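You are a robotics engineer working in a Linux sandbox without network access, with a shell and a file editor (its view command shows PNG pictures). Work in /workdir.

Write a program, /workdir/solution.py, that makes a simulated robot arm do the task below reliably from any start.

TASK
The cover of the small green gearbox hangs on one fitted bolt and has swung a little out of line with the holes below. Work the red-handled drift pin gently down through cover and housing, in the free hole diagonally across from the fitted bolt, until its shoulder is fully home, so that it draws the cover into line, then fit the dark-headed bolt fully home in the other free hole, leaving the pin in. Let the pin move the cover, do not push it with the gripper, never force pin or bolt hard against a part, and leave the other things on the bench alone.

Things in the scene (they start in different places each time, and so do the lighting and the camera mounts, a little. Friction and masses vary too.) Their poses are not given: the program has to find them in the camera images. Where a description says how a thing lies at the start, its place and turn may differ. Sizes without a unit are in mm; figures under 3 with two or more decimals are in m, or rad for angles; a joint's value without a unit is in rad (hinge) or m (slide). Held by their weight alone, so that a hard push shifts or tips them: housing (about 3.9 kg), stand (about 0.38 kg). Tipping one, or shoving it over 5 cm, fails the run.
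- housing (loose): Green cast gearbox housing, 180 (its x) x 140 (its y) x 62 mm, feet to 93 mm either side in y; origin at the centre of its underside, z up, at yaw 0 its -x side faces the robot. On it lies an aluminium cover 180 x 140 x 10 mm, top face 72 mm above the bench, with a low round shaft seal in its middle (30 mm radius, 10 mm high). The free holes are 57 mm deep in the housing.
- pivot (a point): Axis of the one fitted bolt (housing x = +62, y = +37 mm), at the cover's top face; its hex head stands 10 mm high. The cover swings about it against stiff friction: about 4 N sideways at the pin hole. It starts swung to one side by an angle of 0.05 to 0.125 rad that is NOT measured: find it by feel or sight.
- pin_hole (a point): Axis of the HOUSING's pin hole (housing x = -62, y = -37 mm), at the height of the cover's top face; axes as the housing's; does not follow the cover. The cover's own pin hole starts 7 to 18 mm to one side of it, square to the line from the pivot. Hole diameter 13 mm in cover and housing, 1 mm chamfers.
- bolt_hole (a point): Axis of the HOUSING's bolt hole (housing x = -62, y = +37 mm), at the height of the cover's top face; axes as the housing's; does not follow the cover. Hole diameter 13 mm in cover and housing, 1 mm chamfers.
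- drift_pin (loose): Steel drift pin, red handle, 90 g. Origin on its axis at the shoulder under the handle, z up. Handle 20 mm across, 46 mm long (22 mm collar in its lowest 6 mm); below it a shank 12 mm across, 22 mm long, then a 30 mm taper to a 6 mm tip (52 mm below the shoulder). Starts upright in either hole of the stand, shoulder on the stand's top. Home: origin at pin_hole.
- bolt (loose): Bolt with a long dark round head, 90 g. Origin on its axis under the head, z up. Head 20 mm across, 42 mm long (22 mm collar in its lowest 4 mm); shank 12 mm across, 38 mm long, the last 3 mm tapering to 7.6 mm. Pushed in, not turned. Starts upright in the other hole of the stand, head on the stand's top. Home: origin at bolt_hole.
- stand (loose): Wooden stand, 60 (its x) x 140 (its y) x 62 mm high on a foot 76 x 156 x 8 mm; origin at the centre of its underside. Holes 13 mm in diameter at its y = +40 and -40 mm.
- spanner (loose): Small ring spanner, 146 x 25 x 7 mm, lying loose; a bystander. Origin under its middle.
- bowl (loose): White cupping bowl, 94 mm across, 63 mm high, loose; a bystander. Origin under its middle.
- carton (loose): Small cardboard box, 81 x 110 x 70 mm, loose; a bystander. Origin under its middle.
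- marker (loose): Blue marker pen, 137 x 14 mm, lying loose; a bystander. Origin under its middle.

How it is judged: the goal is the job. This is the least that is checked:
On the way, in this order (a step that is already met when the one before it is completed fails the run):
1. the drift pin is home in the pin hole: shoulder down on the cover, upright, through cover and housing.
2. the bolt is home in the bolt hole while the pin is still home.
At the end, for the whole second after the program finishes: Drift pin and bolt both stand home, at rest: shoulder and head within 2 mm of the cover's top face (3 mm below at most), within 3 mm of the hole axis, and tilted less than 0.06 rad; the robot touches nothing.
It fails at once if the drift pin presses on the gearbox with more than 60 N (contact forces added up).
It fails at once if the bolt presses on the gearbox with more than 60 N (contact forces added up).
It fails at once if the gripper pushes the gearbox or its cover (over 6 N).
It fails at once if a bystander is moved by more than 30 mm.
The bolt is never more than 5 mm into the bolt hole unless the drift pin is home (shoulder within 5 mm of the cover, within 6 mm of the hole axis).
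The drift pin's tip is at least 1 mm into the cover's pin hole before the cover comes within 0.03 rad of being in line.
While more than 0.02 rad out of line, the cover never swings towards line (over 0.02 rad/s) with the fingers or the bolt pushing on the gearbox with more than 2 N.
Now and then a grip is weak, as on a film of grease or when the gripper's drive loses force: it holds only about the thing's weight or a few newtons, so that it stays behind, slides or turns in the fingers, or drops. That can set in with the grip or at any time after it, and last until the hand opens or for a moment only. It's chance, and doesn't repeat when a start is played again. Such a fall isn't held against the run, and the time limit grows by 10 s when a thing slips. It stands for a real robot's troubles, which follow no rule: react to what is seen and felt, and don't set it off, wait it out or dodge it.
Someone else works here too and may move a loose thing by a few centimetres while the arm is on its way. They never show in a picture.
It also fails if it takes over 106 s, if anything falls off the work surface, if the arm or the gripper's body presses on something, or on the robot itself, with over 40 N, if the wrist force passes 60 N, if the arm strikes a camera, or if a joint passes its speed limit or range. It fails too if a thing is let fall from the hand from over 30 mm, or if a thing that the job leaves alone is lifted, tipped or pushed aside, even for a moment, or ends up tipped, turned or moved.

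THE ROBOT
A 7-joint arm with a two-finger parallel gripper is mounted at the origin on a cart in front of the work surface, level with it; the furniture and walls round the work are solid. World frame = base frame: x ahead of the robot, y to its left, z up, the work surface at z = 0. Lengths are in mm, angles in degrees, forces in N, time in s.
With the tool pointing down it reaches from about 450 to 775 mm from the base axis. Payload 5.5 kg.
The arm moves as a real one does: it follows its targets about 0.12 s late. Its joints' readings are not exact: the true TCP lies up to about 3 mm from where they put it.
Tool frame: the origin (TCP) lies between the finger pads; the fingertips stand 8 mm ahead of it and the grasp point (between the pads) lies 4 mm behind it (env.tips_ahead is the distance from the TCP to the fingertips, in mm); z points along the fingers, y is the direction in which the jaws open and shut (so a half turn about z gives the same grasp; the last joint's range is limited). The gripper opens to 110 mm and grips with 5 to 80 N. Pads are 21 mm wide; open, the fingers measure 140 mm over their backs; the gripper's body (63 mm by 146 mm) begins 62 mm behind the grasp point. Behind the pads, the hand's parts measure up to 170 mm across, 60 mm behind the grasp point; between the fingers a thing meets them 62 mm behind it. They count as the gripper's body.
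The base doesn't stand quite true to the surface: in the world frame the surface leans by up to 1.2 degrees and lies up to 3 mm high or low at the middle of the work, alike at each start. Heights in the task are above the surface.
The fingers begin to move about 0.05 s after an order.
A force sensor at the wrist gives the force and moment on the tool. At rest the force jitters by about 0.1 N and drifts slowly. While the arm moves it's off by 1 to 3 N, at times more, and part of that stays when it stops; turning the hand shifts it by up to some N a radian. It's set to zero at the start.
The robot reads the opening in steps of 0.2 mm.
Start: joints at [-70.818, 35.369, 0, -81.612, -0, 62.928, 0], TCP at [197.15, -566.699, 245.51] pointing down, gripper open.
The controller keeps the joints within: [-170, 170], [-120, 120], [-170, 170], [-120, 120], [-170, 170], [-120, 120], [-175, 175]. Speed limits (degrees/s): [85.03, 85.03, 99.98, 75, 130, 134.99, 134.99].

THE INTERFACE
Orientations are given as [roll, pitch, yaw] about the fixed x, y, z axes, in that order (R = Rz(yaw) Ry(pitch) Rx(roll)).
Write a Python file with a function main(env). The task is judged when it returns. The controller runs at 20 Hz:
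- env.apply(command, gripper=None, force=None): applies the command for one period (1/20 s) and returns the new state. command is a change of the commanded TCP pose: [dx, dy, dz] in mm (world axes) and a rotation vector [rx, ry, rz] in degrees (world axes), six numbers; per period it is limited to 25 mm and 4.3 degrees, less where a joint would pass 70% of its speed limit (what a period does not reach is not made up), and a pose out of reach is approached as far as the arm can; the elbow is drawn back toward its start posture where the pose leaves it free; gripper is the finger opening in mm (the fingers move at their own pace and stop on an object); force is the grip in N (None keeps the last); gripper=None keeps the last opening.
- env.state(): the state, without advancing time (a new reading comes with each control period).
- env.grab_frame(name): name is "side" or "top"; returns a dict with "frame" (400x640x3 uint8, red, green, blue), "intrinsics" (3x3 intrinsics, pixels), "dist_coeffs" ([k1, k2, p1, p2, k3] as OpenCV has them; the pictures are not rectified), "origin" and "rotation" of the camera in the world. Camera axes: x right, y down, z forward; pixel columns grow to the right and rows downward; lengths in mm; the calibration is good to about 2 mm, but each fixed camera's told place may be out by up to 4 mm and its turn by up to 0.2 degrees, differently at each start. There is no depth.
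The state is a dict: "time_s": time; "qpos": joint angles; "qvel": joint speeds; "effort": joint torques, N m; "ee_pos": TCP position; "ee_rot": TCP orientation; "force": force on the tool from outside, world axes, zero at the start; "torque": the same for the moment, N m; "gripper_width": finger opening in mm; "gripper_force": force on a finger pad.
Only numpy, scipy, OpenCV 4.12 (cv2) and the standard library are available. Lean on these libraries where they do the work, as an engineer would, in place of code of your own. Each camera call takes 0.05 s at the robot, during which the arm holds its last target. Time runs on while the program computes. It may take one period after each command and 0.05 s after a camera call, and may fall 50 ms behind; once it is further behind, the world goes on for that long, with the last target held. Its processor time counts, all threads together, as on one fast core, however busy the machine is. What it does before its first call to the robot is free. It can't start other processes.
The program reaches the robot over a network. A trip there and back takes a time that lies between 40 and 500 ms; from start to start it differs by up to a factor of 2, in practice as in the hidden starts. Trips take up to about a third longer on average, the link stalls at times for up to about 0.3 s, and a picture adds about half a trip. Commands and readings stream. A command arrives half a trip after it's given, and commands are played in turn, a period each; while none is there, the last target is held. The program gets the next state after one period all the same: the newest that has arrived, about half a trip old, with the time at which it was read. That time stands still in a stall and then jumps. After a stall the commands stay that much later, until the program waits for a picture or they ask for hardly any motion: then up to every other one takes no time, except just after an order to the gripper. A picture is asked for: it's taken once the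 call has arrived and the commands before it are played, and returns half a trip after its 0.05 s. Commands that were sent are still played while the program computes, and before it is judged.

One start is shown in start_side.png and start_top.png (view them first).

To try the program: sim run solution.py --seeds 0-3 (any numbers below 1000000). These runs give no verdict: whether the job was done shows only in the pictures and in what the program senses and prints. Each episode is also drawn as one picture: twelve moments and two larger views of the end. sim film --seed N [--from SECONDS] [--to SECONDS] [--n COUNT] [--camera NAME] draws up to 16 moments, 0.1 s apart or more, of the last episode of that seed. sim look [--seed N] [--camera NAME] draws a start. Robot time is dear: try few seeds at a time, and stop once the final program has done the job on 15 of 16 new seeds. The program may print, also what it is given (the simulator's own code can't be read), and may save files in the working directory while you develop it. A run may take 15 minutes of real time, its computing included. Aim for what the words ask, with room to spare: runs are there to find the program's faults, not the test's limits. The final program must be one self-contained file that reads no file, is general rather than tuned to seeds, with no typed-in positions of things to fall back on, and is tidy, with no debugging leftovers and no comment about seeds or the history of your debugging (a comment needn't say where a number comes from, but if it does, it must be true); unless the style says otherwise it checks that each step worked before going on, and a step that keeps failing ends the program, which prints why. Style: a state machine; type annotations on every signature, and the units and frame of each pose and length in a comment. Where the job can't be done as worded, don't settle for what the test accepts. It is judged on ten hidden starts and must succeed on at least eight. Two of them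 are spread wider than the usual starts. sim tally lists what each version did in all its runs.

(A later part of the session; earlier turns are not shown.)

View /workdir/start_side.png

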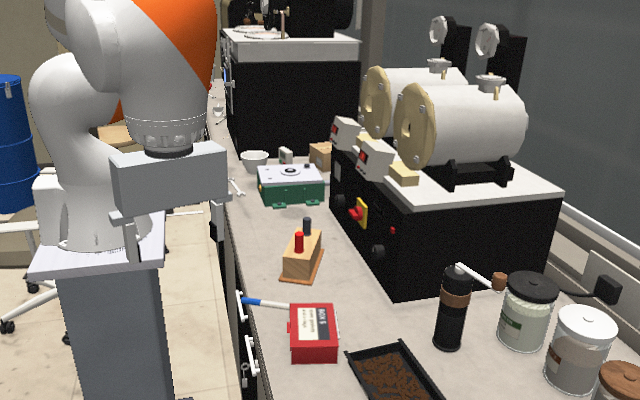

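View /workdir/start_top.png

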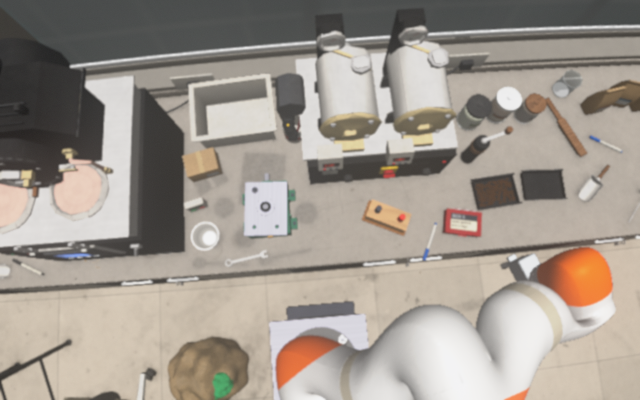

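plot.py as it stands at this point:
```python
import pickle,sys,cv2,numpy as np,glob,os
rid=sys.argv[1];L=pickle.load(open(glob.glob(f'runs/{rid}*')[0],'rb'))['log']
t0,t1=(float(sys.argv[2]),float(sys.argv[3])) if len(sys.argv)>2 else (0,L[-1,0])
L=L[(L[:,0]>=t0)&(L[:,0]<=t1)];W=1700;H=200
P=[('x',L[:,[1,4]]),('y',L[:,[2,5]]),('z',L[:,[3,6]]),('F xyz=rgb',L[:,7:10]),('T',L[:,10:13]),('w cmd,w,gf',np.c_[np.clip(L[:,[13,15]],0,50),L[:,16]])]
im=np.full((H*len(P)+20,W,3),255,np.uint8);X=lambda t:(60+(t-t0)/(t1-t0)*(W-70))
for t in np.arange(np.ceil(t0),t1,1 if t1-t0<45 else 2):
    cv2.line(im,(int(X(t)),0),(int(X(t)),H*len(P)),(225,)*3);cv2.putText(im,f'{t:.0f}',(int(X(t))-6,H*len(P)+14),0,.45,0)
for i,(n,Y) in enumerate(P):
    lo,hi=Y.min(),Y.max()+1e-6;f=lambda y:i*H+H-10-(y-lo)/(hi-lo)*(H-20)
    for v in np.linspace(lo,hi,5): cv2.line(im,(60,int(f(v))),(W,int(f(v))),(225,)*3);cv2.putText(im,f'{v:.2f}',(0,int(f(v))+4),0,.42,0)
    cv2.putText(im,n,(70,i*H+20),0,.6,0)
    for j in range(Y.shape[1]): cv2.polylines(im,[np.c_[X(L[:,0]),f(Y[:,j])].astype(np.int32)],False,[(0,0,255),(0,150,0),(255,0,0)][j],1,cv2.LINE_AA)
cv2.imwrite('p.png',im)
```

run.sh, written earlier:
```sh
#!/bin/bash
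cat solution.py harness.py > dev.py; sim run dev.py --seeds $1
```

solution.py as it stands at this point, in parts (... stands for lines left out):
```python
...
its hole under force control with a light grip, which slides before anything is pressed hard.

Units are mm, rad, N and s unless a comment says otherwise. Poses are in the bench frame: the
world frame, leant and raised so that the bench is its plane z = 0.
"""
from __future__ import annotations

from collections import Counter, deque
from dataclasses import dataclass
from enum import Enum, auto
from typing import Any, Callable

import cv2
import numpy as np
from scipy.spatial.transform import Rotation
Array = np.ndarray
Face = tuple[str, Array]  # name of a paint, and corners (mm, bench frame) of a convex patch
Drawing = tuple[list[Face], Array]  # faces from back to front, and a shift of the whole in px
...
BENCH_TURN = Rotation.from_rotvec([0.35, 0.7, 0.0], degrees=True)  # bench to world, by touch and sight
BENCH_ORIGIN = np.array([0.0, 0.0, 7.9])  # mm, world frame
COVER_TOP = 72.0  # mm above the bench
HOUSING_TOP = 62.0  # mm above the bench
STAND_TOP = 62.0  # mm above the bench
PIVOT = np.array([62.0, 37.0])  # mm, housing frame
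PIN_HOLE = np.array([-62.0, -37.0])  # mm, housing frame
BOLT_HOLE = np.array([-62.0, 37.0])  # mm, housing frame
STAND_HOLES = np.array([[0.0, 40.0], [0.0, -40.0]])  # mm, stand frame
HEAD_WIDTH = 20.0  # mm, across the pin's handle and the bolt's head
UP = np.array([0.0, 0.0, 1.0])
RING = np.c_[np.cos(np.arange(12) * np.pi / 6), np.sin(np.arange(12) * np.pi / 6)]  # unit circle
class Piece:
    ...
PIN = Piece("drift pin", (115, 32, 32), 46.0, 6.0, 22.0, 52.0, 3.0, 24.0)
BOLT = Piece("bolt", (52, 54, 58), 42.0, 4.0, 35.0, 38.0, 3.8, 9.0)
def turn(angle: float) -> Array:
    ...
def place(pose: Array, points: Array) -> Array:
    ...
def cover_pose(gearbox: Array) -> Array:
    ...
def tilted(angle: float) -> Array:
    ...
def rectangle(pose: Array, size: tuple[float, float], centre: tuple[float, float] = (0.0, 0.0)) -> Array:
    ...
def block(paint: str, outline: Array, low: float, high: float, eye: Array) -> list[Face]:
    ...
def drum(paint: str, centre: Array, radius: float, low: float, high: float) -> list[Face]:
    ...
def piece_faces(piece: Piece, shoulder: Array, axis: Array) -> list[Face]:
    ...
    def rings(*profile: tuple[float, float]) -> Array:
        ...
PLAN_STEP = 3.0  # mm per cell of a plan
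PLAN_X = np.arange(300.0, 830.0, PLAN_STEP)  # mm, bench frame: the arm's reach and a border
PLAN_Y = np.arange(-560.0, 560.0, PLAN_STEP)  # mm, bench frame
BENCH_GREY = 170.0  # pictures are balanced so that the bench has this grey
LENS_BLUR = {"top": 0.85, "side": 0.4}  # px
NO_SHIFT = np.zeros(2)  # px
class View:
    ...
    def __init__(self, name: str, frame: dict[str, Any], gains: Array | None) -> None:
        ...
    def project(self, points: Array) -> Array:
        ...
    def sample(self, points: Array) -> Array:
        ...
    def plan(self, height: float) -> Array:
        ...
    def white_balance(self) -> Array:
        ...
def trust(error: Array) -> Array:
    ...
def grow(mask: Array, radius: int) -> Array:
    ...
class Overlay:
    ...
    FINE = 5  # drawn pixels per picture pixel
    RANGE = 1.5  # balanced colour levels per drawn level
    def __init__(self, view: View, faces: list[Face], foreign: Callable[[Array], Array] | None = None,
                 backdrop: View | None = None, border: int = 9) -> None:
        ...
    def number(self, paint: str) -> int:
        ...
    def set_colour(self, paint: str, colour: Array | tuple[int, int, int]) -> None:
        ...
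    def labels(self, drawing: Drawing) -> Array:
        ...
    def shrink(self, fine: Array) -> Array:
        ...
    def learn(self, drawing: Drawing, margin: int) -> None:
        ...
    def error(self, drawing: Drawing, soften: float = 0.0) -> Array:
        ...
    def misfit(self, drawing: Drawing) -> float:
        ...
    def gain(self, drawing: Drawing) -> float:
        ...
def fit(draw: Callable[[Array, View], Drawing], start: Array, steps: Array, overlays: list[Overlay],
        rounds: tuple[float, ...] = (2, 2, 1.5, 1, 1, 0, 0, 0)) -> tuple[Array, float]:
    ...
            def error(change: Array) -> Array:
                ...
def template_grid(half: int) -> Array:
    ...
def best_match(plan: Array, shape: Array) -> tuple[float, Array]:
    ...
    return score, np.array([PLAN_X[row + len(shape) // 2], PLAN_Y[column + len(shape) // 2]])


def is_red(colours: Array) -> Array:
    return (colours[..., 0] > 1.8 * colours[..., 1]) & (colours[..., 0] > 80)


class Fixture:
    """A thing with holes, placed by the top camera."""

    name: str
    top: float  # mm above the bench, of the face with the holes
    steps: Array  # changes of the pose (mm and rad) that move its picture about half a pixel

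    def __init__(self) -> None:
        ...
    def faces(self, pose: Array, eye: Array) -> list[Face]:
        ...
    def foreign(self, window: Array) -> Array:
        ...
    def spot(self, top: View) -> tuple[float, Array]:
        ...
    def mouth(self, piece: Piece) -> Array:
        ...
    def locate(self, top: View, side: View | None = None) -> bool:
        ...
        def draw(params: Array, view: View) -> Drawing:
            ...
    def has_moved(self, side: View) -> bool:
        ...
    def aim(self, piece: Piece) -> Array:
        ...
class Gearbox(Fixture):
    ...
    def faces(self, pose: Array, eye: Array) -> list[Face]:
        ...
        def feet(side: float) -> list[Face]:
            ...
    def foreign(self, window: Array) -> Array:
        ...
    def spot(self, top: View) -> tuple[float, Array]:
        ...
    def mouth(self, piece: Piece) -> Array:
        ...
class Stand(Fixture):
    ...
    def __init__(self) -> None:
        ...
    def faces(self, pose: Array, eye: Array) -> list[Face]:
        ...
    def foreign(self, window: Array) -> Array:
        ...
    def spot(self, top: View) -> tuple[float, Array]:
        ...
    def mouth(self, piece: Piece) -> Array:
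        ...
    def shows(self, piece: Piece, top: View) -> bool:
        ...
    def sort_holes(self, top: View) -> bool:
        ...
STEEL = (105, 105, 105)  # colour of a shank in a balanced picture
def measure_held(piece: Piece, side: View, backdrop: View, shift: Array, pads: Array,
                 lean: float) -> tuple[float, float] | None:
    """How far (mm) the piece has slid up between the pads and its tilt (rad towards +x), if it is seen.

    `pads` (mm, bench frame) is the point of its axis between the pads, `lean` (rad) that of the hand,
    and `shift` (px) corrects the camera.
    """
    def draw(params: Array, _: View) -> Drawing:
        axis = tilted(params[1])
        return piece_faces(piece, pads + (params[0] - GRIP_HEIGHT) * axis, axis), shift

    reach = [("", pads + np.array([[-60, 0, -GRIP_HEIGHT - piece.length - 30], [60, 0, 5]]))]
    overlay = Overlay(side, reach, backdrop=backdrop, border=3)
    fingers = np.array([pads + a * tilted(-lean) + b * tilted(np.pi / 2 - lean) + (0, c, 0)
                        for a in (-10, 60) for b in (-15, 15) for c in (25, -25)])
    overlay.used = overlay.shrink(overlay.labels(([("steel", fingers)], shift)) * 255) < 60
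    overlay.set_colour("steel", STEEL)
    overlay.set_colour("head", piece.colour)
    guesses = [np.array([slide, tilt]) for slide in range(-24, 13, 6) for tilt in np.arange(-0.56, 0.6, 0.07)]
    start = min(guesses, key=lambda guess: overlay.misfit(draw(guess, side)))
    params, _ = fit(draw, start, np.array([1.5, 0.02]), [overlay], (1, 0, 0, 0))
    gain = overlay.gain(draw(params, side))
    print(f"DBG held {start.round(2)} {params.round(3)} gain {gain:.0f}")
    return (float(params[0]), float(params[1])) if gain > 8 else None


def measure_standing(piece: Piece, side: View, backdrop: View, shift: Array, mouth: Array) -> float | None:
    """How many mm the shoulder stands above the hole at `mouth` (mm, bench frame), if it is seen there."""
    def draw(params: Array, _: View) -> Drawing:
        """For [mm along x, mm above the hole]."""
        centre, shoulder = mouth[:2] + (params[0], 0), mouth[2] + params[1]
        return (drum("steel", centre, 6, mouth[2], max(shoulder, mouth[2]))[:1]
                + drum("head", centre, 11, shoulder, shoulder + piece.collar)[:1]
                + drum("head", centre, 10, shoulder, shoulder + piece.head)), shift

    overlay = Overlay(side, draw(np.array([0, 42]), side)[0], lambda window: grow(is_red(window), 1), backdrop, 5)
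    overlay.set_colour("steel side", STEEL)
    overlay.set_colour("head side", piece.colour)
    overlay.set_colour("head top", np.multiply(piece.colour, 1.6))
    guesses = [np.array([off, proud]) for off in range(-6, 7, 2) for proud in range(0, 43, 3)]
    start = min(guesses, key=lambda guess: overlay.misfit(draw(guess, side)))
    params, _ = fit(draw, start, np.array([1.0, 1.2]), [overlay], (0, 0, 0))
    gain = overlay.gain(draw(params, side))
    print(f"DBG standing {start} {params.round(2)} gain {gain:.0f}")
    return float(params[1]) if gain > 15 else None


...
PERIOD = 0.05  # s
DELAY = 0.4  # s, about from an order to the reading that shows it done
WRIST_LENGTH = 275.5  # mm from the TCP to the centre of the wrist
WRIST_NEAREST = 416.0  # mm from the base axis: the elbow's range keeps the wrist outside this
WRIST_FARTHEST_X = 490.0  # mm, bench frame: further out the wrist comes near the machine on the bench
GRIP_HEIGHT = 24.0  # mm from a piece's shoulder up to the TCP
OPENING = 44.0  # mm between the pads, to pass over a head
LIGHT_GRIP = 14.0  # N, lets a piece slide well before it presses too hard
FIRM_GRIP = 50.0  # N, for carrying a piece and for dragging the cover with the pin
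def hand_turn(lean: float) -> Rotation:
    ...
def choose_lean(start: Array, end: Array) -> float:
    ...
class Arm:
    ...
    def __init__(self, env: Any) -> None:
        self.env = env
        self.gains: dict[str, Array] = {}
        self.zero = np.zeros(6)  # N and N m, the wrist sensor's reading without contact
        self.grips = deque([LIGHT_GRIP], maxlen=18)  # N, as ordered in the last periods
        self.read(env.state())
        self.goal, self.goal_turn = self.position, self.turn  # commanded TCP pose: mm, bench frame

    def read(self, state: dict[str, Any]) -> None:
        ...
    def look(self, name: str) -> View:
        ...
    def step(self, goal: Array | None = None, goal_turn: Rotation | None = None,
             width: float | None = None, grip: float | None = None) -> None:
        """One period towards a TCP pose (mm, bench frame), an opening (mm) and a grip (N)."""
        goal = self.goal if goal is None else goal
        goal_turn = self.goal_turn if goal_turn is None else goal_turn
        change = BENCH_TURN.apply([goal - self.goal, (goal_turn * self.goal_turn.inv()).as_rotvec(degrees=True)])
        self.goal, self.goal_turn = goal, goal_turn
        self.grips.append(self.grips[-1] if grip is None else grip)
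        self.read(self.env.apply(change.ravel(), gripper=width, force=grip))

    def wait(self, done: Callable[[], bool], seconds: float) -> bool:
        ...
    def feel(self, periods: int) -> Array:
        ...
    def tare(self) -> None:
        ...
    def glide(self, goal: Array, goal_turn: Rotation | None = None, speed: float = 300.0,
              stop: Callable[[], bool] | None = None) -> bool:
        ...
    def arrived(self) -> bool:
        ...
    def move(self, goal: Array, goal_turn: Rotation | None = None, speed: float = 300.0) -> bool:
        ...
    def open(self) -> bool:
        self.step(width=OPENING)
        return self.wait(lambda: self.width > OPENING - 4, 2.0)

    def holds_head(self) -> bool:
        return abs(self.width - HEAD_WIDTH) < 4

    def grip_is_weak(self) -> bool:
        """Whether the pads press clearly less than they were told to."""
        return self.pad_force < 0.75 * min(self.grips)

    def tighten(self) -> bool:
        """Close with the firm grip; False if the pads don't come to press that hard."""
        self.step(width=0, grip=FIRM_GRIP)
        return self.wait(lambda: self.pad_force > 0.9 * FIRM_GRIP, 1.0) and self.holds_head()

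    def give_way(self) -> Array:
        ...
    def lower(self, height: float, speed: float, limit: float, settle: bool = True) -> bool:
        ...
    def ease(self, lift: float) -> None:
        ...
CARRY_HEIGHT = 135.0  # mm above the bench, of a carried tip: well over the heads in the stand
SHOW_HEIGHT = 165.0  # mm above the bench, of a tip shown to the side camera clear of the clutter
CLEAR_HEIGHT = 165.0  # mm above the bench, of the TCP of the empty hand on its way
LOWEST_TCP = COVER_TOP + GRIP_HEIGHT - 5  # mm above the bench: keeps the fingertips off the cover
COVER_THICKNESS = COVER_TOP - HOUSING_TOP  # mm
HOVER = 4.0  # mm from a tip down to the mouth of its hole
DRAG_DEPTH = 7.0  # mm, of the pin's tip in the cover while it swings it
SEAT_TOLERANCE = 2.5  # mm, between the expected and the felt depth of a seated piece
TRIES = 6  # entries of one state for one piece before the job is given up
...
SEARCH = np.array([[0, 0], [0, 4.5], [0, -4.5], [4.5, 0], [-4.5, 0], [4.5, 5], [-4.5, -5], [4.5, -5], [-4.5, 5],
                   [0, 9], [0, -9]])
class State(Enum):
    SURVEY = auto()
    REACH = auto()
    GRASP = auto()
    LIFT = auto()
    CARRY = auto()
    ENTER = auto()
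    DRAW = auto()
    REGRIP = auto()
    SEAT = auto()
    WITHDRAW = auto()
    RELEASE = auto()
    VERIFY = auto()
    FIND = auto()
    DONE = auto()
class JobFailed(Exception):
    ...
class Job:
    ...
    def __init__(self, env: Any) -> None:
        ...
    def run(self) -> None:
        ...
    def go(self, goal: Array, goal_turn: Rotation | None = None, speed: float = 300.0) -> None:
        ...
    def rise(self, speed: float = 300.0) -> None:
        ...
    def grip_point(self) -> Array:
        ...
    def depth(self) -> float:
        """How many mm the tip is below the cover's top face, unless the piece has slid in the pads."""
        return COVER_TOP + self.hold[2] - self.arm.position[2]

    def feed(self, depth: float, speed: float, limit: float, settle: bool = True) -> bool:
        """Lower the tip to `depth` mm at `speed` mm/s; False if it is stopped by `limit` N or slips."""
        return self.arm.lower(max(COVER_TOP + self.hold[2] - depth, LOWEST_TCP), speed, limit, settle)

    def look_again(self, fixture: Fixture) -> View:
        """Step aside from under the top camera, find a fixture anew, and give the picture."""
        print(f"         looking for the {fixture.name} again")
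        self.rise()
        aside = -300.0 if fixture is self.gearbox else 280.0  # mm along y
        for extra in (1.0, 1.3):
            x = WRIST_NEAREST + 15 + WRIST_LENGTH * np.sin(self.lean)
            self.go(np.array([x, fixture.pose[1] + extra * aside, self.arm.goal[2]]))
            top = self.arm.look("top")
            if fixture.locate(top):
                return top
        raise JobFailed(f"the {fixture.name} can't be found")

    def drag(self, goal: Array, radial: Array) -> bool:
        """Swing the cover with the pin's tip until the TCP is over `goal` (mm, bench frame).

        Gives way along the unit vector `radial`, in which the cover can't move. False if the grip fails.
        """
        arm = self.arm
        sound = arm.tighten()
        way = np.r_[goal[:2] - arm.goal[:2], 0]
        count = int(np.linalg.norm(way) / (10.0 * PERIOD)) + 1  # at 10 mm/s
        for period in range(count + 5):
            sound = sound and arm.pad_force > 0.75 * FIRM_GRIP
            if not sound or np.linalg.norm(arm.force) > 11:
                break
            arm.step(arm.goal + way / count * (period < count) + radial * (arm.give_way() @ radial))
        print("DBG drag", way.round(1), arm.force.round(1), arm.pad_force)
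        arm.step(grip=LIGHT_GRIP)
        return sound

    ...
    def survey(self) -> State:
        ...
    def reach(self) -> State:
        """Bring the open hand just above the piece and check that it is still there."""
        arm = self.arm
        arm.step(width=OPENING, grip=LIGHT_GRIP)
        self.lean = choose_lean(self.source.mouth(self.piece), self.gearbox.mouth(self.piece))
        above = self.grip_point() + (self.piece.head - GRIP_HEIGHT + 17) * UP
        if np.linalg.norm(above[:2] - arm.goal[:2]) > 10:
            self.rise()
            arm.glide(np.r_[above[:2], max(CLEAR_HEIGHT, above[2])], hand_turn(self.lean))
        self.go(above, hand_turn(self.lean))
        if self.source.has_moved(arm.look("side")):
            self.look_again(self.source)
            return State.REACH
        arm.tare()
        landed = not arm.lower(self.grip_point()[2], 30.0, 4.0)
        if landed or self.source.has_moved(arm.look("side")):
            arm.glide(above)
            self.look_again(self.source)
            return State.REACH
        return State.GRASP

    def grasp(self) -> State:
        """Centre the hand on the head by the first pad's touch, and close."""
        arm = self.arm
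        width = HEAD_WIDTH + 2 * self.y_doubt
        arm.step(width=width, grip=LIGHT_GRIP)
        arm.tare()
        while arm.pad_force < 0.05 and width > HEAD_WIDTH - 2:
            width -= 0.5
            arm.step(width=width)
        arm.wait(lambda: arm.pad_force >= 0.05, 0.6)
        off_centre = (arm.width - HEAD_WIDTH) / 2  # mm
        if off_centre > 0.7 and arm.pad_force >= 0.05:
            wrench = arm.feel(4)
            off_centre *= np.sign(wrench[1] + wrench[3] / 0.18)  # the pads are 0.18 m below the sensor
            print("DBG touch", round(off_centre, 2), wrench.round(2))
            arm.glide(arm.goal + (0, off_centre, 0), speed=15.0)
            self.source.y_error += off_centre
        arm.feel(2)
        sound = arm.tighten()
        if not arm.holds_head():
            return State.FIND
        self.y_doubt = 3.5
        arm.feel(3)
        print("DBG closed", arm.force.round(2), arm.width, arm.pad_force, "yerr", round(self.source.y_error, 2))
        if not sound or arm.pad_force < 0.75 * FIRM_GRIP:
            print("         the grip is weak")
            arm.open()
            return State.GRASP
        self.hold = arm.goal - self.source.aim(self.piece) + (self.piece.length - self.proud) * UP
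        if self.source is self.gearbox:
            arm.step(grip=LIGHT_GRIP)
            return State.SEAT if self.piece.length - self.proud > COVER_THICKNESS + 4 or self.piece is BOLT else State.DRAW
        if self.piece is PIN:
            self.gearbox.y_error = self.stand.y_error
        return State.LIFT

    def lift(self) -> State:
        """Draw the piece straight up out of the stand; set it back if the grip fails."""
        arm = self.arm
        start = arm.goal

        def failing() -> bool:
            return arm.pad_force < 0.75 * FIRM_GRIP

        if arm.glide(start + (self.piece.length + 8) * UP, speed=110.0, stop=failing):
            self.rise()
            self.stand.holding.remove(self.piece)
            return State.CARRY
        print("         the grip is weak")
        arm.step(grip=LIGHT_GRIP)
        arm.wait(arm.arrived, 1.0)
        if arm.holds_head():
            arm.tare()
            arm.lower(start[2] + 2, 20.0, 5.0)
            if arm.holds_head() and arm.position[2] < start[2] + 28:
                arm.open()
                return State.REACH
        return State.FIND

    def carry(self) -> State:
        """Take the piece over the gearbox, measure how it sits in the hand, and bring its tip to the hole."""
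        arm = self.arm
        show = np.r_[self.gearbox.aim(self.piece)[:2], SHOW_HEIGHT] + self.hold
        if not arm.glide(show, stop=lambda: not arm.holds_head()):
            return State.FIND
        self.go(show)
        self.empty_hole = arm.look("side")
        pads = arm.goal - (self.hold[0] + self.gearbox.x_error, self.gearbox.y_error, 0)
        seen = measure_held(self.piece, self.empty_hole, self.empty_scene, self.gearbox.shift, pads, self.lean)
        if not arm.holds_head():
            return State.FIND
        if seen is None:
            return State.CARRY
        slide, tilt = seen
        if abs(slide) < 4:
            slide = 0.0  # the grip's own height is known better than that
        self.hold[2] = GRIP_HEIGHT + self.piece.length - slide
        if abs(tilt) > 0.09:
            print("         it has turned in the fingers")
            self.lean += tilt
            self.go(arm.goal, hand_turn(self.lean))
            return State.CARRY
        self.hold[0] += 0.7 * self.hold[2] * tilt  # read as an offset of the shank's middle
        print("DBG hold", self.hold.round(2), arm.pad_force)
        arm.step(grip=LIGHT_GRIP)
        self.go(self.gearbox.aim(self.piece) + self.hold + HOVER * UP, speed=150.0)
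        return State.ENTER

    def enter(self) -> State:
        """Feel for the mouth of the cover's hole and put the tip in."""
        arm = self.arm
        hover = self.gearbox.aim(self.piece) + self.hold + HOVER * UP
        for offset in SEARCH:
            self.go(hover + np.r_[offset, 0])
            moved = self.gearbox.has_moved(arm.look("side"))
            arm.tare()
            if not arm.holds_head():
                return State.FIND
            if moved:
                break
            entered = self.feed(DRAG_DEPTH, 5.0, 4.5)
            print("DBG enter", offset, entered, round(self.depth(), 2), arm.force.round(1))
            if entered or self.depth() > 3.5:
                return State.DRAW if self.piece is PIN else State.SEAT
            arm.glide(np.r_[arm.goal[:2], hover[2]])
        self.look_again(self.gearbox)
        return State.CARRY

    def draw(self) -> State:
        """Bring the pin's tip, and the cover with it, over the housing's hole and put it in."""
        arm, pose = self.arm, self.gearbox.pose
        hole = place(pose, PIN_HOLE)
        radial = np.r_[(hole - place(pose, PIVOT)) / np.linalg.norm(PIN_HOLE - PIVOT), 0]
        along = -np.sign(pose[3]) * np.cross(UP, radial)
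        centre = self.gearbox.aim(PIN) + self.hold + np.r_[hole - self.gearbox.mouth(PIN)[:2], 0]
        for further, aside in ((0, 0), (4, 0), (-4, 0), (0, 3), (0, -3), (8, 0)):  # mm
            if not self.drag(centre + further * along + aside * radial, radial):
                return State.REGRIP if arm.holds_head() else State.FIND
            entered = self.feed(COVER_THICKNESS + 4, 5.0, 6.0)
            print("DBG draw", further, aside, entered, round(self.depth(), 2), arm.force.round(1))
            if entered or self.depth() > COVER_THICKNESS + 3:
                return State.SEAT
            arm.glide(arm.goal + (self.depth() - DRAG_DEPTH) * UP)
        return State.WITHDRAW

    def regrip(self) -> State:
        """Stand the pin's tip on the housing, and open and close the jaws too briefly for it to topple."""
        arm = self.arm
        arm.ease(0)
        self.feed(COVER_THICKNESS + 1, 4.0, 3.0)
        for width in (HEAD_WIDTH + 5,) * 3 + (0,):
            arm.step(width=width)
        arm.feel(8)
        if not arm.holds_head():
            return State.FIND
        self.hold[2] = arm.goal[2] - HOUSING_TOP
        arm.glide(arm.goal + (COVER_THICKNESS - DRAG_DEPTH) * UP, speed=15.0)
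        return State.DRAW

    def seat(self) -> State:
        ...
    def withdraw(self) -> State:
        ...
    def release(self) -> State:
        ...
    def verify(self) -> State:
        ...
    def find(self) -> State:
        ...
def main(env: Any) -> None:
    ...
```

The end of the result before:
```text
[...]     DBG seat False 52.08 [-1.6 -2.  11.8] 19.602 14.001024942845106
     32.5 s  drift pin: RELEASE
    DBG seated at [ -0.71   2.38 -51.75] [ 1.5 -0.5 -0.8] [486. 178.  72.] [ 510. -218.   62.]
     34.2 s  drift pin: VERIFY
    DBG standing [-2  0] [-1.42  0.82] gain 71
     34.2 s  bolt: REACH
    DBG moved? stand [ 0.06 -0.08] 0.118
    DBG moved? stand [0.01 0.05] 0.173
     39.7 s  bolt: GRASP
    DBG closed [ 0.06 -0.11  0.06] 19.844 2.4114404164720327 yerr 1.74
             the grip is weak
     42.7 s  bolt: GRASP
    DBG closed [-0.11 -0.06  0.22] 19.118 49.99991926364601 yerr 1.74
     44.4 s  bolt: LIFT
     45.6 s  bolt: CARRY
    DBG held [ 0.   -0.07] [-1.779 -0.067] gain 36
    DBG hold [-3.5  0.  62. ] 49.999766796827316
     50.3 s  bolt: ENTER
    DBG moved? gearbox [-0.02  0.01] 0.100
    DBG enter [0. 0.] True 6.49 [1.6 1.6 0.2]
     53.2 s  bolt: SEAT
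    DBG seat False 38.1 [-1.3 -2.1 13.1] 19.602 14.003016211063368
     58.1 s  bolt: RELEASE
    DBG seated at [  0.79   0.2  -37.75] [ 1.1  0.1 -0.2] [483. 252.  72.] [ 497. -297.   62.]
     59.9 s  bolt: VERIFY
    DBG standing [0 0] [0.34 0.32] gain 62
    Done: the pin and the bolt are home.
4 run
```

```bash
cd /workdir; python3 plot.py 72498504 9 24; cp p.png p2.png; python3 plot.py 71900781 33 52; python3 - <<'E'
import cv2,numpy as np
cv2.imwrite('p.png',cv2.resize(np.hstack([cv2.imread('p2.png'),cv2.imread('p.png')]),None,fx=.6,fy=.9,interpolation=cv2.INTER_AREA))
import pickle
np.set_printoptions(suppress=True,linewidth=170,precision=2)
L=pickle.load(open('runs/72498504.pkl','rb'))['log']
print(L[(L[:,0]>13.3)&(L[:,0]<17.3)][::2,[0,6,7,8,9,14,15,16]])
E
```

View /workdir/p.png

```text
[[ 13.33 242.23   0.49   3.29   0.02  14.    19.6   13.99]
 [ 13.43 240.34   0.78   2.96   0.31  14.    19.6   13.99]
 [ 13.53 234.42   0.57   3.07  -0.32  14.    19.6    9.61]
 [ 13.62 225.48   1.02   3.06   0.54  14.    19.6   14.  ]
 [ 13.72 212.94   0.59   2.93  -0.52  14.    19.6   14.  ]
 [ 13.82 198.71   1.21   2.98  -1.46  14.    19.6   14.  ]
 [ 13.93 184.37   0.5    3.38  -0.85  14.    19.6   14.  ]
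 [ 14.03 171.39   0.43   2.71  -1.66  14.    19.6   14.  ]
 [ 14.1  163.49   0.42   3.38  -1.01  14.    19.6   14.  ]
 [ 14.23 155.1    0.44   3.05  -1.23  14.    19.6   14.  ]
 [ 14.32 153.72   0.22   3.06  -0.92  14.    19.6   14.  ]
 [ 14.82 153.37   0.37   2.88  -0.44  14.    19.6   14.  ]
 [ 14.93 153.37   0.4    2.94  -0.5   14.    19.6   14.  ]
 [ 15.03 153.38   0.37   3.01  -0.42  14.    19.6   14.  ]
 [ 15.13 153.37   0.46   3.1   -0.41  14.    19.6   14.  ]
 [ 15.23 153.37   0.27   3.14  -0.35  14.    19.6   14.  ]
 [ 15.32 153.31   0.56   3.26  -0.71  14.    19.6   14.  ]
 [ 15.43 152.94   0.65   2.85  -0.32  14.    19.6   14.  ]
 [ 15.53 152.45   0.44   3.13  -0.65  14.    19.6   14.  ]
 [ 15.62 151.99   0.52   2.98  -0.87  14.    19.6   14.  ]
 [ 15.69 151.66   0.64   3.06  -0.77  14.    19.6   14.  ]
 [ 15.83 150.96   0.46   3.12  -0.62  14.    19.6   14.  ]
 [ 15.94 150.41   0.57   3.04  -0.52  14.    19.6   14.  ]
 [ 16.03 149.95  -0.04   2.97  -0.72  14.    19.6   14.  ]
 [ 16.13 149.46   0.11   3.09  -0.62  14.    19.6   14.  ]
 [ 16.23 148.95   0.33   3.13  -0.5   14.    19.6   14.  ]
 [ 16.32 148.54   0.55   3.4   -0.4   14.    19.6   14.  ]
 [ 16.43 148.     0.57   2.86  -0.54  14.    19.6   14.  ]
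 [ 16.52 147.5    0.38   3.08  -0.81  14.    19.6   14.  ]
 [ 16.63 146.96   0.56   3.16  -0.61  14.    19.6   14.  ]
 [ 16.73 146.46   0.5    3.12  -0.32  14.    19.6   14.  ]
 [ 16.82 146.     0.31   2.99  -0.61  14.    19.6   14.  ]
 [ 16.93 145.46   0.62   3.15  -0.55  14.    19.6   14.  ]
 [ 17.02 145.03   0.3    3.1    0.62  14.    19.6   14.  ]
 [ 17.13 144.69  -0.14   2.96   9.27  14.    19.6   14.  ]
 [ 17.23 144.42  -0.14   2.78  15.77  50.    19.6   14.  ]]
```

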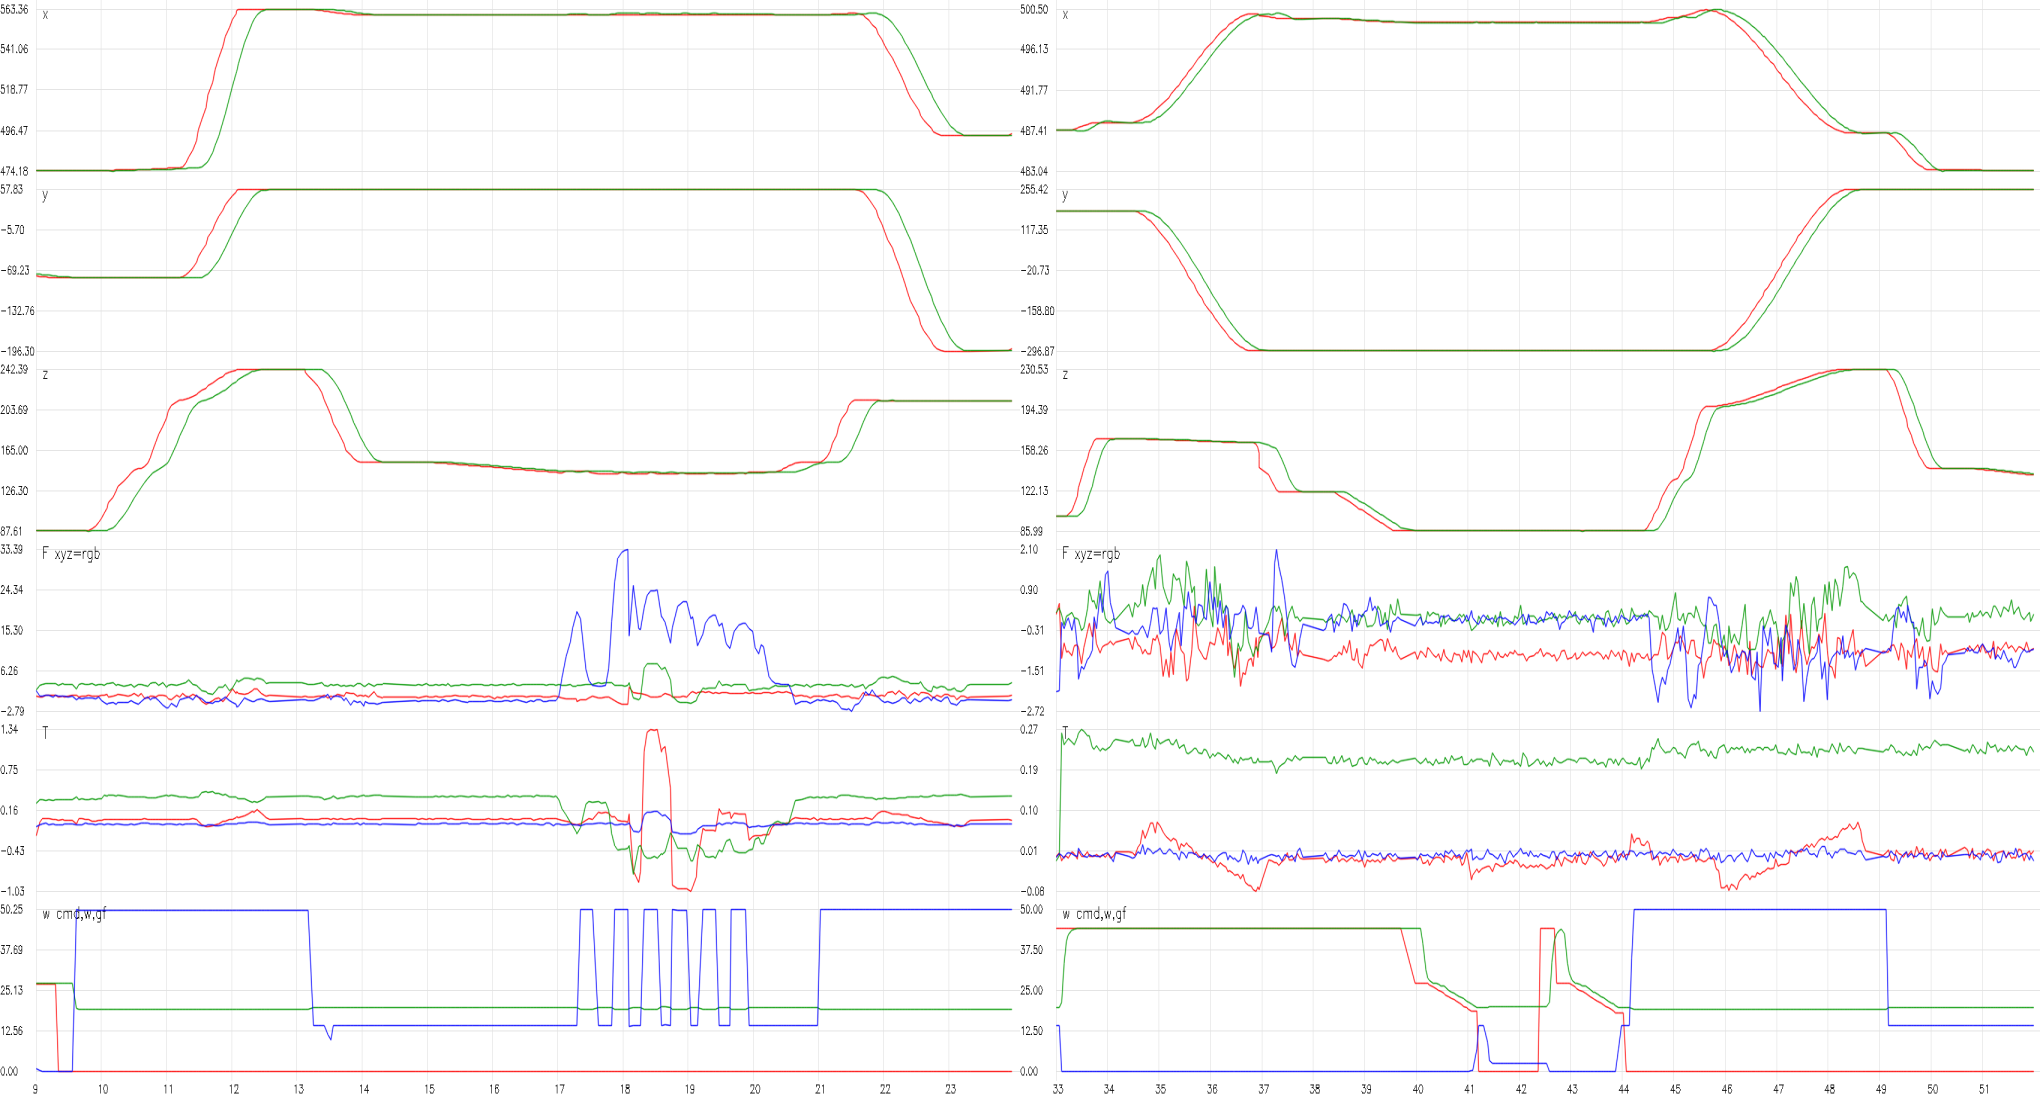

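```bash
cd /workdir; cat > ed.py <<'E'
s=open('solution.py').read()
def sub(a,b,new):
    global s
    assert s.count(a)==1,(a,s.count(a))
    i=s.index(a);j=s.index(b,i) if b else len(s);s=s[:i]+new+s[j:]
def rep(a,b):
    global s
    assert s.count(a)==1,(a,s.count(a));s=s.replace(a,b)
def save(): open('solution.py','w').write(s)
E
python3 - <<'E'
from ed import *
rep('''        self.grips = deque([LIGHT_GRIP], maxlen=18)  # N, as ordered in the last periods
''','');rep("import Counter, deque","import Counter")
rep('''        self.grips.append(self.grips[-1] if grip is None else grip)
''','')
sub("    def grip_is_weak","    def tighten",'''    def grips_firmly(self) -> bool:
        return self.pad_force > 0.8 * FIRM_GRIP and self.holds_head()

''')
rep("self.wait(lambda: self.pad_force > 0.9 * FIRM_GRIP, 1.0) and self.holds_head()","self.wait(self.grips_firmly, 0.9)")
rep('''        return piece_faces(piece, pads + (params[0] - GRIP_HEIGHT) * axis, axis), shift
''','''        faces = piece_faces(piece, pads + (params[0] - GRIP_HEIGHT) * axis, axis)
        return [(paint, np.maximum(corners, (-np.inf, -np.inf, COVER_TOP))) for paint, corners in faces], shift
''')
rep('''    overlay = Overlay(side, reach, backdrop=backdrop, border=3)''','''    overlay = Overlay(side, reach, near_red, backdrop, 3)''')
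rep("overlay.used = overlay.shrink(overlay.labels(([(\"steel\", fingers)], shift)) * 255) < 60","overlay.used = overlay.own & (overlay.shrink(overlay.labels(([(\"steel\", fingers)], shift)) * 255) < 60)")
rep("lambda window: grow(is_red(window), 1), backdrop, 5)","near_red, backdrop, 5)")
rep('''class Fixture:
''','''def near_red(window: Array) -> Array:
    return grow(is_red(window), 1)


class Fixture:
''')
rep('''            sound = sound and arm.pad_force > 0.75 * FIRM_GRIP
''','''            sound = sound and arm.grips_firmly()
''')
rep('''        arm = self.arm
        sound = arm.tighten()
        way =''','''        arm = self.arm
        if self.depth() > DRAG_DEPTH + 1:
            arm.glide(np.r_[arm.goal[:2], COVER_TOP + self.hold[2] - DRAG_DEPTH], speed=20.0)
            arm.feel(8)
        sound = arm.tighten()
        way =''')
rep('''            arm.glide(arm.goal + (self.depth() - DRAG_DEPTH) * UP)
''','')
rep('''        if not sound or arm.pad_force < 0.75 * FIRM_GRIP:''','''        if not arm.grips_firmly():''')
rep('''        sound = arm.tighten()
        if not arm.holds_head():
            return State.FIND
        self.y_doubt''','''        arm.tighten()
        if not arm.holds_head():
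            return State.FIND
        self.y_doubt''')
rep('''
        def failing() -> bool:
            return arm.pad_force < 0.75 * FIRM_GRIP

''','');rep("stop=failing","stop=lambda: not arm.grips_firmly()")
sub("    def carry(","    def draw(self)",'''    def carry(self) -> State:
        """Take the piece over the gearbox, measure how it sits in the hand, and bring its tip to the hole."""
        arm = self.arm
        arm.step(grip=FIRM_GRIP)
        show = np.r_[self.gearbox.aim(self.piece)[:2], SHOW_HEIGHT] + self.hold
        if not arm.glide(show, stop=lambda: not arm.holds_head()):
            return State.FIND
        self.go(show)
        self.empty_hole = arm.look("side")
        tilt = self.inspect(self.empty_hole, self.empty_scene)
        if not arm.holds_head():
            return State.FIND
        if tilt is None:
            return State.CARRY
        if abs(tilt) > 0.12:
            print("         it has turned in the fingers")
            self.lean += tilt
            self.go(arm.goal, hand_turn(self.lean))
            return State.CARRY
        self.hold[0] += 0.45 * self.hold[2] * tilt  # sight and the known grip are trusted about alike
        print("DBG hold", self.hold.round(2), arm.pad_force)
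        arm.step(grip=LIGHT_GRIP)
        self.go(self.gearbox.aim(self.piece) + self.hold + HOVER * UP, speed=150.0)
        return State.ENTER

    def enter(self) -> State:
        """Feel for the mouth of the cover's hole and put the tip in."""
        arm = self.arm
        for offset in SEARCH:
            self.go(np.r_[(self.gearbox.aim(self.piece) + self.hold)[:2] + offset, arm.goal[2]])
            side = arm.look("side")
            if self.gearbox.has_moved(side):
                break
            self.inspect(side, self.empty_hole)
            if self.depth() < 0:
                arm.tare()
            if not arm.holds_head():
                return State.FIND
            entered = self.feed(DRAG_DEPTH, 5.0, 4.5)
            print("DBG enter", offset, entered, round(self.depth(), 2), arm.force.round(1))
            if entered or self.depth() > 3.5:
                if not entered and self.piece is PIN:  # it has slid, and its tip stands on the housing
                    self.hold[2] = arm.position[2] - HOUSING_TOP
                return State.DRAW if self.piece is PIN else State.SEAT
            arm.glide(arm.goal + (max(self.depth(), 0) + HOVER) * UP)
        self.look_again(self.gearbox)
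        return State.CARRY

''')
rep('''    def look_again(''','''    def inspect(self, side: View, backdrop: View) -> float | None:
        """Update how far the piece hangs from the hand and give its tilt (rad towards +x), if it is seen."""
        pads = self.arm.goal - (self.hold[0] + self.gearbox.x_error, self.gearbox.y_error, 0)
        seen = measure_held(self.piece, side, backdrop, self.gearbox.shift, pads, self.lean)
        if seen is None:
            return None
        hang = GRIP_HEIGHT + self.piece.length - seen[0]  # mm
        if abs(hang - self.hold[2]) > 3.5:
            print("         it has slid in the fingers")
            self.hold[2] = hang
        return seen[1]

    def look_again(''')
rep('''        self.feed(COVER_THICKNESS + 1, 4.0, 3.0)
''','''        arm.lower(HOUSING_TOP + GRIP_HEIGHT + PIN.length - 1, 5.0, 5.0)  # a weak grip slides back into place
''')
rep('''        arm.glide(arm.goal + (COVER_THICKNESS - DRAG_DEPTH) * UP, speed=15.0)
''','')
save()
E
./run.sh 10-15 | grep -vE "DBG (shows|moved|locate|closed|touch|hold)|drawn"
```

```text
seed 10: ran (52.78 s, 1.0 s of it while the program computed)
  peaks (forces smoothed over 0.04 s; joint_speed as a share of its limit): {'wrist_N': 21.25, 'joint_speed': 0.38}
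  printed:
    run id 15453550
      0.0 s  drift pin: SURVEY
      0.0 s  drift pin: REACH
      6.6 s  drift pin: GRASP
             the grip is weak
      9.7 s  drift pin: GRASP
     11.6 s  drift pin: LIFT
     13.1 s  drift pin: CARRY
    DBG held [0. 0.] [-0.175  0.003] gain 73
     16.6 s  drift pin: ENTER
    DBG held [0. 0.] [-0.23   0.001] gain 69
    DBG enter [0. 0.] True 6.48 [-0.2  0.  -0.1]
     19.6 s  drift pin: DRAW
    DBG drag [  3.2 -11.2   0. ] [-0.4  3.9 -0.1] 50.053150752120395
    DBG draw 0 0 True 13.29 [-0.6  2.5  0.5]
     22.9 s  drift pin: SEAT
    DBG seat False 52.04 [-0.2  0.1 10. ] 19.602 13.992849234491587
     27.9 s  drift pin: RELEASE
    DBG seated at [  0.16   0.81 -51.74] [ 0.2  0.2 -0.7] [467.  76.  72.] [ 409. -117.   62.]
     29.8 s  drift pin: VERIFY
    DBG standing [0 0] [-0.11  0.39] gain 81
     29.8 s  bolt: REACH
     34.2 s  bolt: GRASP
     36.2 s  bolt: LIFT
     37.4 s  bolt: CARRY
    DBG held [0. 0.] [-0.309  0.   ] gain 47
     41.3 s  bolt: ENTER
    DBG held [6. 0.] [-0.38  -0.001] gain 25
    DBG enter [0. 0.] True 6.34 [0.8 1.3 0.7]
     44.3 s  bolt: SEAT
    DBG seat False 38.06 [-1.5 -1.  13. ] 19.602 14.002408400410786
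     49.2 s  bolt: RELEASE
    DBG seated at [  0.3    0.5  -37.71] [ 0.7  0.1 -0.1] [483. 149.  72.] [ 387. -194.   62.]
     50.9 s  bolt: VERIFY
    DBG standing [0 0] [0.17 0.46] gain 35
    Done: the pin and the bolt are home.
seed 11: ran (67.58 s, 1.04 s of it while the program computed)
  peaks (forces smoothed over 0.04 s; joint_speed as a share of its limit): {'wrist_N': 22.64, 'joint_speed': 0.36}
  printed:
    run id 17356904
      0.0 s  drift pin: SURVEY
      0.0 s  drift pin: REACH
      6.1 s  drift pin: GRASP
      8.8 s  drift pin: LIFT
     10.2 s  drift pin: CARRY
    DBG held [0. 0.] [-0.373  0.018] gain 67
     14.4 s  drift pin: ENTER
    DBG held [0. 0.] [-0.833  0.009] gain 54
    DBG enter [0. 0.] True 6.4 [ 0.1 -0.2 -0.3]
     17.5 s  drift pin: DRAW
    DBG drag [ 4.  -8.6  0. ] [ 0.2  0.2 -0.3] 33.08994503226131
     18.5 s  drift pin: REGRIP
     20.6 s  drift pin: DRAW
    DBG drag [ 4.  -8.6  0. ] [-0.1  0.4 -0.1] 13.290324818808585
     22.2 s  drift pin: REGRIP
     24.0 s  drift pin: DRAW
    DBG drag [ 4.  -8.6  0. ] [-0.8  4.2  0.4] 50.05352307111025
    DBG draw 0 0 True 13.31 [-0.4  2.3  0.8]
     27.7 s  drift pin: SEAT
    DBG seat False 52.13 [-1.6  0.2 11.6] 19.602 13.993087350390851
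     32.8 s  drift pin: RELEASE
    DBG seated at [  0.13   1.44 -51.79] [ 0.8  0.  -1.3] [424.  62.  72.] [ 488. -346.   62.]
     34.6 s  drift pin: VERIFY
    DBG standing [0 0] [-0.37  0.2 ] gain 103
     34.6 s  bolt: REACH
     39.5 s  bolt: GRASP
     41.5 s  bolt: LIFT
             the grip is weak
     45.5 s  bolt: REACH
     48.3 s  bolt: GRASP
     50.3 s  bolt: LIFT
     51.5 s  bolt: CARRY
    DBG held [6.   0.07] [-0.867  0.043] gain 46
     56.0 s  bolt: ENTER
    DBG held [0. 0.] [0.275 0.006] gain 28
    DBG enter [0. 0.] True 6.58 [-0.2  1.8  0.5]
     59.1 s  bolt: SEAT
    DBG seat False 38.17 [-3.1 -0.8 12. ] 19.602 14.00139904464595
     64.1 s  bolt: RELEASE
    DBG seated at [ -0.57   0.52 -37.81] [-0.3  0.5 -0.2] [429. 136.  72.] [ 511. -269.   62.]
     65.9 s  bolt: VERIFY
    DBG standing [0 0] [-0.28 -0.82] gain 54
    Done: the pin and the bolt are home.
seed 12: ran (52.78 s, 1.05 s of it while the program computed)
  peaks (forces smoothed over 0.04 s; joint_speed as a share of its limit): {'wrist_N': 24.26, 'joint_speed': 0.38}
  printed:
    run id 15443116
      0.0 s  drift pin: SURVEY
      0.0 s  drift pin: REACH
      6.8 s  drift pin: GRASP
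      9.5 s  drift pin: LIFT
     10.9 s  drift pin: CARRY
    DBG held [0. 0.] [-2.3    0.023] gain 60
     14.8 s  drift pin: ENTER
    DBG held [0. 0.] [-1.487  0.013] gain 47
    DBG enter [0. 0.] True 6.48 [-0.2  0.3  0.2]
     17.9 s  drift pin: DRAW
    DBG drag [  3.9 -12.8   0. ] [-0.5  4.  -0.2] 50.055214230878846
    DBG draw 0 0 True 13.43 [-0.6  2.5  0.9]
     21.4 s  drift pin: SEAT
    DBG seat False 50.45 [-2.1  0.2 14.2] 19.602 13.987647697795182
     25.8 s  drift pin: RELEASE
    DBG seated at [ -0.16   1.48 -50.09] [ 0.8  0.8 -1. ] [420.  73.  72.] [ 510. -232.   62.]
     27.6 s  drift pin: VERIFY
    DBG standing [-2  0] [-1.63  0.74] gain 76
     27.6 s  bolt: REACH
     33.5 s  bolt: GRASP
     35.5 s  bolt: LIFT
     36.8 s  bolt: CARRY
    DBG held [0. 0.] [-2.785  0.015] gain 44
     41.3 s  bolt: ENTER
    DBG held [0.   0.07] [-0.776  0.028] gain 18
    DBG enter [0. 0.] True 6.3 [0.6 1.1 0.2]
     44.4 s  bolt: SEAT
    DBG seat False 37.19 [-2.4 -0.1 15.1] 19.602 14.006176991388202
     49.2 s  bolt: RELEASE
    DBG seated at [ -0.31   0.26 -36.84] [ 0.3  0.8 -0.2] [435. 146.  72.] [ 507. -312.   62.]
     51.1 s  bolt: VERIFY
    DBG standing [0 0] [-1.18  0.37] gain 30
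    Done: the pin and the bolt are home.
seed 13: ran (68.99 s, 1.28 s of it while the program computed)
  peaks (forces smoothed over 0.04 s; joint_speed as a share of its limit): {'wrist_N': 17.63, 'joint_speed': 0.48}; upsets: ['housing was moved 32 mm at 12.1 s']
  printed:
    run id 15606808
      0.0 s  drift pin: SURVEY
      0.0 s  drift pin: REACH
      6.5 s  drift pin: GRASP
      9.3 s  drift pin: LIFT
     10.8 s  drift pin: CARRY
    DBG held [0. 0.] [-0.174 -0.014] gain 55
     14.7 s  drift pin: ENTER
             looking for the gearbox again
     17.5 s  drift pin: CARRY
    DBG held [0. 0.] [-0.004  0.001] gain 61
     21.4 s  drift pin: ENTER
    DBG held [6. 0.] [1.479 0.007] gain 38
    DBG enter [0. 0.] True 6.43 [-0.3 -0.2 -0.4]
     24.9 s  drift pin: DRAW
    DBG drag [  5.5 -15.6   0. ] [-0.8  3.9  0.2] 50.03969204510213
    DBG draw 0 0 True 13.23 [-0.9  2.2  0.3]
     28.6 s  drift pin: SEAT
    DBG seat False 52.23 [-2.2 -0.9 11. ] 19.602 13.989638462662697
     33.7 s  drift pin: RELEASE
    DBG seated at [ -0.71   1.14 -51.89] [ 1.1  0.  -1. ] [529. 101.  72.] [ 519. -190.   62.]
     35.4 s  drift pin: VERIFY
    DBG standing [-2  0] [-2.02  1.23] gain 74
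     35.4 s  bolt: REACH
     39.8 s  bolt: GRASP
             the grip is weak
     42.8 s  bolt: GRASP
     44.5 s  bolt: LIFT
             the grip is weak
     48.0 s  bolt: REACH
     50.9 s  bolt: GRASP
     52.9 s  bolt: LIFT
     54.1 s  bolt: CARRY
    DBG held [0. 0.] [-0.311  0.007] gain 45
     57.7 s  bolt: ENTER
    DBG held [0. 0.] [ 1.609 -0.003] gain 19
    DBG enter [0. 0.] True 6.49 [-0.7  1.5  0.3]
     60.7 s  bolt: SEAT
    DBG seat False 38.03 [-3.  -0.8 11.4] 19.602 14.001503984982264
     65.6 s  bolt: RELEASE
    DBG seated at [ -0.41   0.19 -37.69] [-0.   0.5 -0. ] [539. 174.  72.] [ 483. -119.   62.]
     67.4 s  bolt: VERIFY
    DBG standing [0 0] [0.25 1.13] gain 33
    Done: the pin and the bolt are home.
seed 14: ran (54.2 s, 1.18 s of it while the program computed)
  peaks (forces smoothed over 0.04 s; joint_speed as a share of its limit): {'wrist_N': 19.93, 'joint_speed': 0.46}
  printed:
    run id 57832271
      0.0 s  drift pin: SURVEY
      0.0 s  drift pin: REACH
      6.5 s  drift pin: GRASP
      9.1 s  drift pin: LIFT
     10.5 s  drift pin: CARRY
    DBG held [0. 0.] [-0.157  0.02 ] gain 51
     14.4 s  drift pin: ENTER
    DBG held [0. 0.] [0.191 0.004] gain 54
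    DBG enter [0. 0.] True 6.36 [-0.8 -0.2  0.1]
     17.9 s  drift pin: DRAW
    DBG drag [ 6.8 -7.8  0. ] [-2.3  3.9  0.8] 50.039063060648914
    DBG draw 0 0 True 13.33 [-1.3  1.7  0.5]
     21.5 s  drift pin: SEAT
    DBG seat False 52.21 [-1.1  0.   9.5] 19.602 13.986878357827663
     26.7 s  drift pin: RELEASE
    DBG seated at [ -0.4    0.71 -51.9 ] [ 1.  -0.4 -0.5] [552.  58.  72.] [ 439. -246.   62.]
     28.6 s  drift pin: VERIFY
    DBG standing [0 0] [-0.12 -0.14] gain 92
     28.6 s  bolt: REACH
     34.0 s  bolt: GRASP
     36.2 s  bolt: LIFT
     37.5 s  bolt: CARRY
    DBG held [0. 0.] [-1.289  0.03 ] gain 48
     42.1 s  bolt: ENTER
    DBG held [0. 0.] [0.805 0.013] gain 52
    DBG enter [0. 0.] True 6.3 [0.1 1.9 0.6]
     45.4 s  bolt: SEAT
    DBG seat False 38.26 [-1.9 -0.4 11.1] 19.602 14.001199696795084
     50.6 s  bolt: RELEASE
    DBG seated at [ -0.15   0.49 -37.92] [-0.1  0.6 -0. ] [536. 130.  72.] [ 449. -325.   62.]
     52.5 s  bolt: VERIFY
    DBG standing [0 0] [0.02 0.07] gain 76
    Done: the pin and the bolt are home.
seed 15: ran (58.0 s, 1.02 s of it while the program computed)
  peaks (forces smoothed over 0.04 s; joint_speed as a share of its limit): {'wrist_N': 20.89, 'joint_speed': 0.45}
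  printed:
    run id 71566716
      0.0 s  drift pin: SURVEY
      0.0 s  drift pin: REACH
      6.5 s  drift pin: GRASP
             the grip is weak
     10.2 s  drift pin: GRASP
     12.4 s  drift pin: LIFT
     13.8 s  drift pin: CARRY
    DBG held [0. 0.] [-0.609 -0.019] gain 64
     18.7 s  drift pin: ENTER
    DBG held [0. 0.] [-0.038  0.006] gain 51
    DBG enter [0. 0.] True 6.33 [ 0.1 -0.1  0. ]
     21.9 s  drift pin: DRAW
    DBG drag [  2.5 -10.9   0. ] [-0.1  4.4 -0. ] 50.04700638935901
    DBG draw 0 0 True 13.29 [-0.1  2.2  0.8]
     25.1 s  drift pin: SEAT
    DBG seat False 52.25 [-1.8 -0.1 11.8] 19.602 13.992830291390419
     30.4 s  drift pin: RELEASE
    DBG seated at [  0.01   2.22 -51.9 ] [ 0.4  0.4 -0.9] [480. 123.  72.] [ 466. -334.   62.]
     32.2 s  drift pin: VERIFY
    DBG standing [0 0] [-0.19 -0.19] gain 71
     32.2 s  bolt: REACH
     38.1 s  bolt: GRASP
     40.2 s  bolt: LIFT
     41.5 s  bolt: CARRY
    DBG held [0. 0.] [-1.296 -0.021] gain 39
     46.0 s  bolt: ENTER
    DBG held [0. 0.] [0.614 0.008] gain 14
    DBG enter [0. 0.] True 6.33 [0.3 1.7 0.1]
     49.1 s  bolt: SEAT
    DBG seat False 38.12 [-1.7 -0.6 10.1] 19.602 14.001163463617559
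     54.2 s  bolt: RELEASE
    DBG seated at [ -0.26   0.31 -37.78] [0.2 0.6 0. ] [501. 194.  72.] [ 495. -260.   62.]
     56.3 s  bolt: VERIFY
    DBG standing [-2  0] [-1.51  0.28] gain 30
    Done: the pin and the bolt are home.
6 run
```

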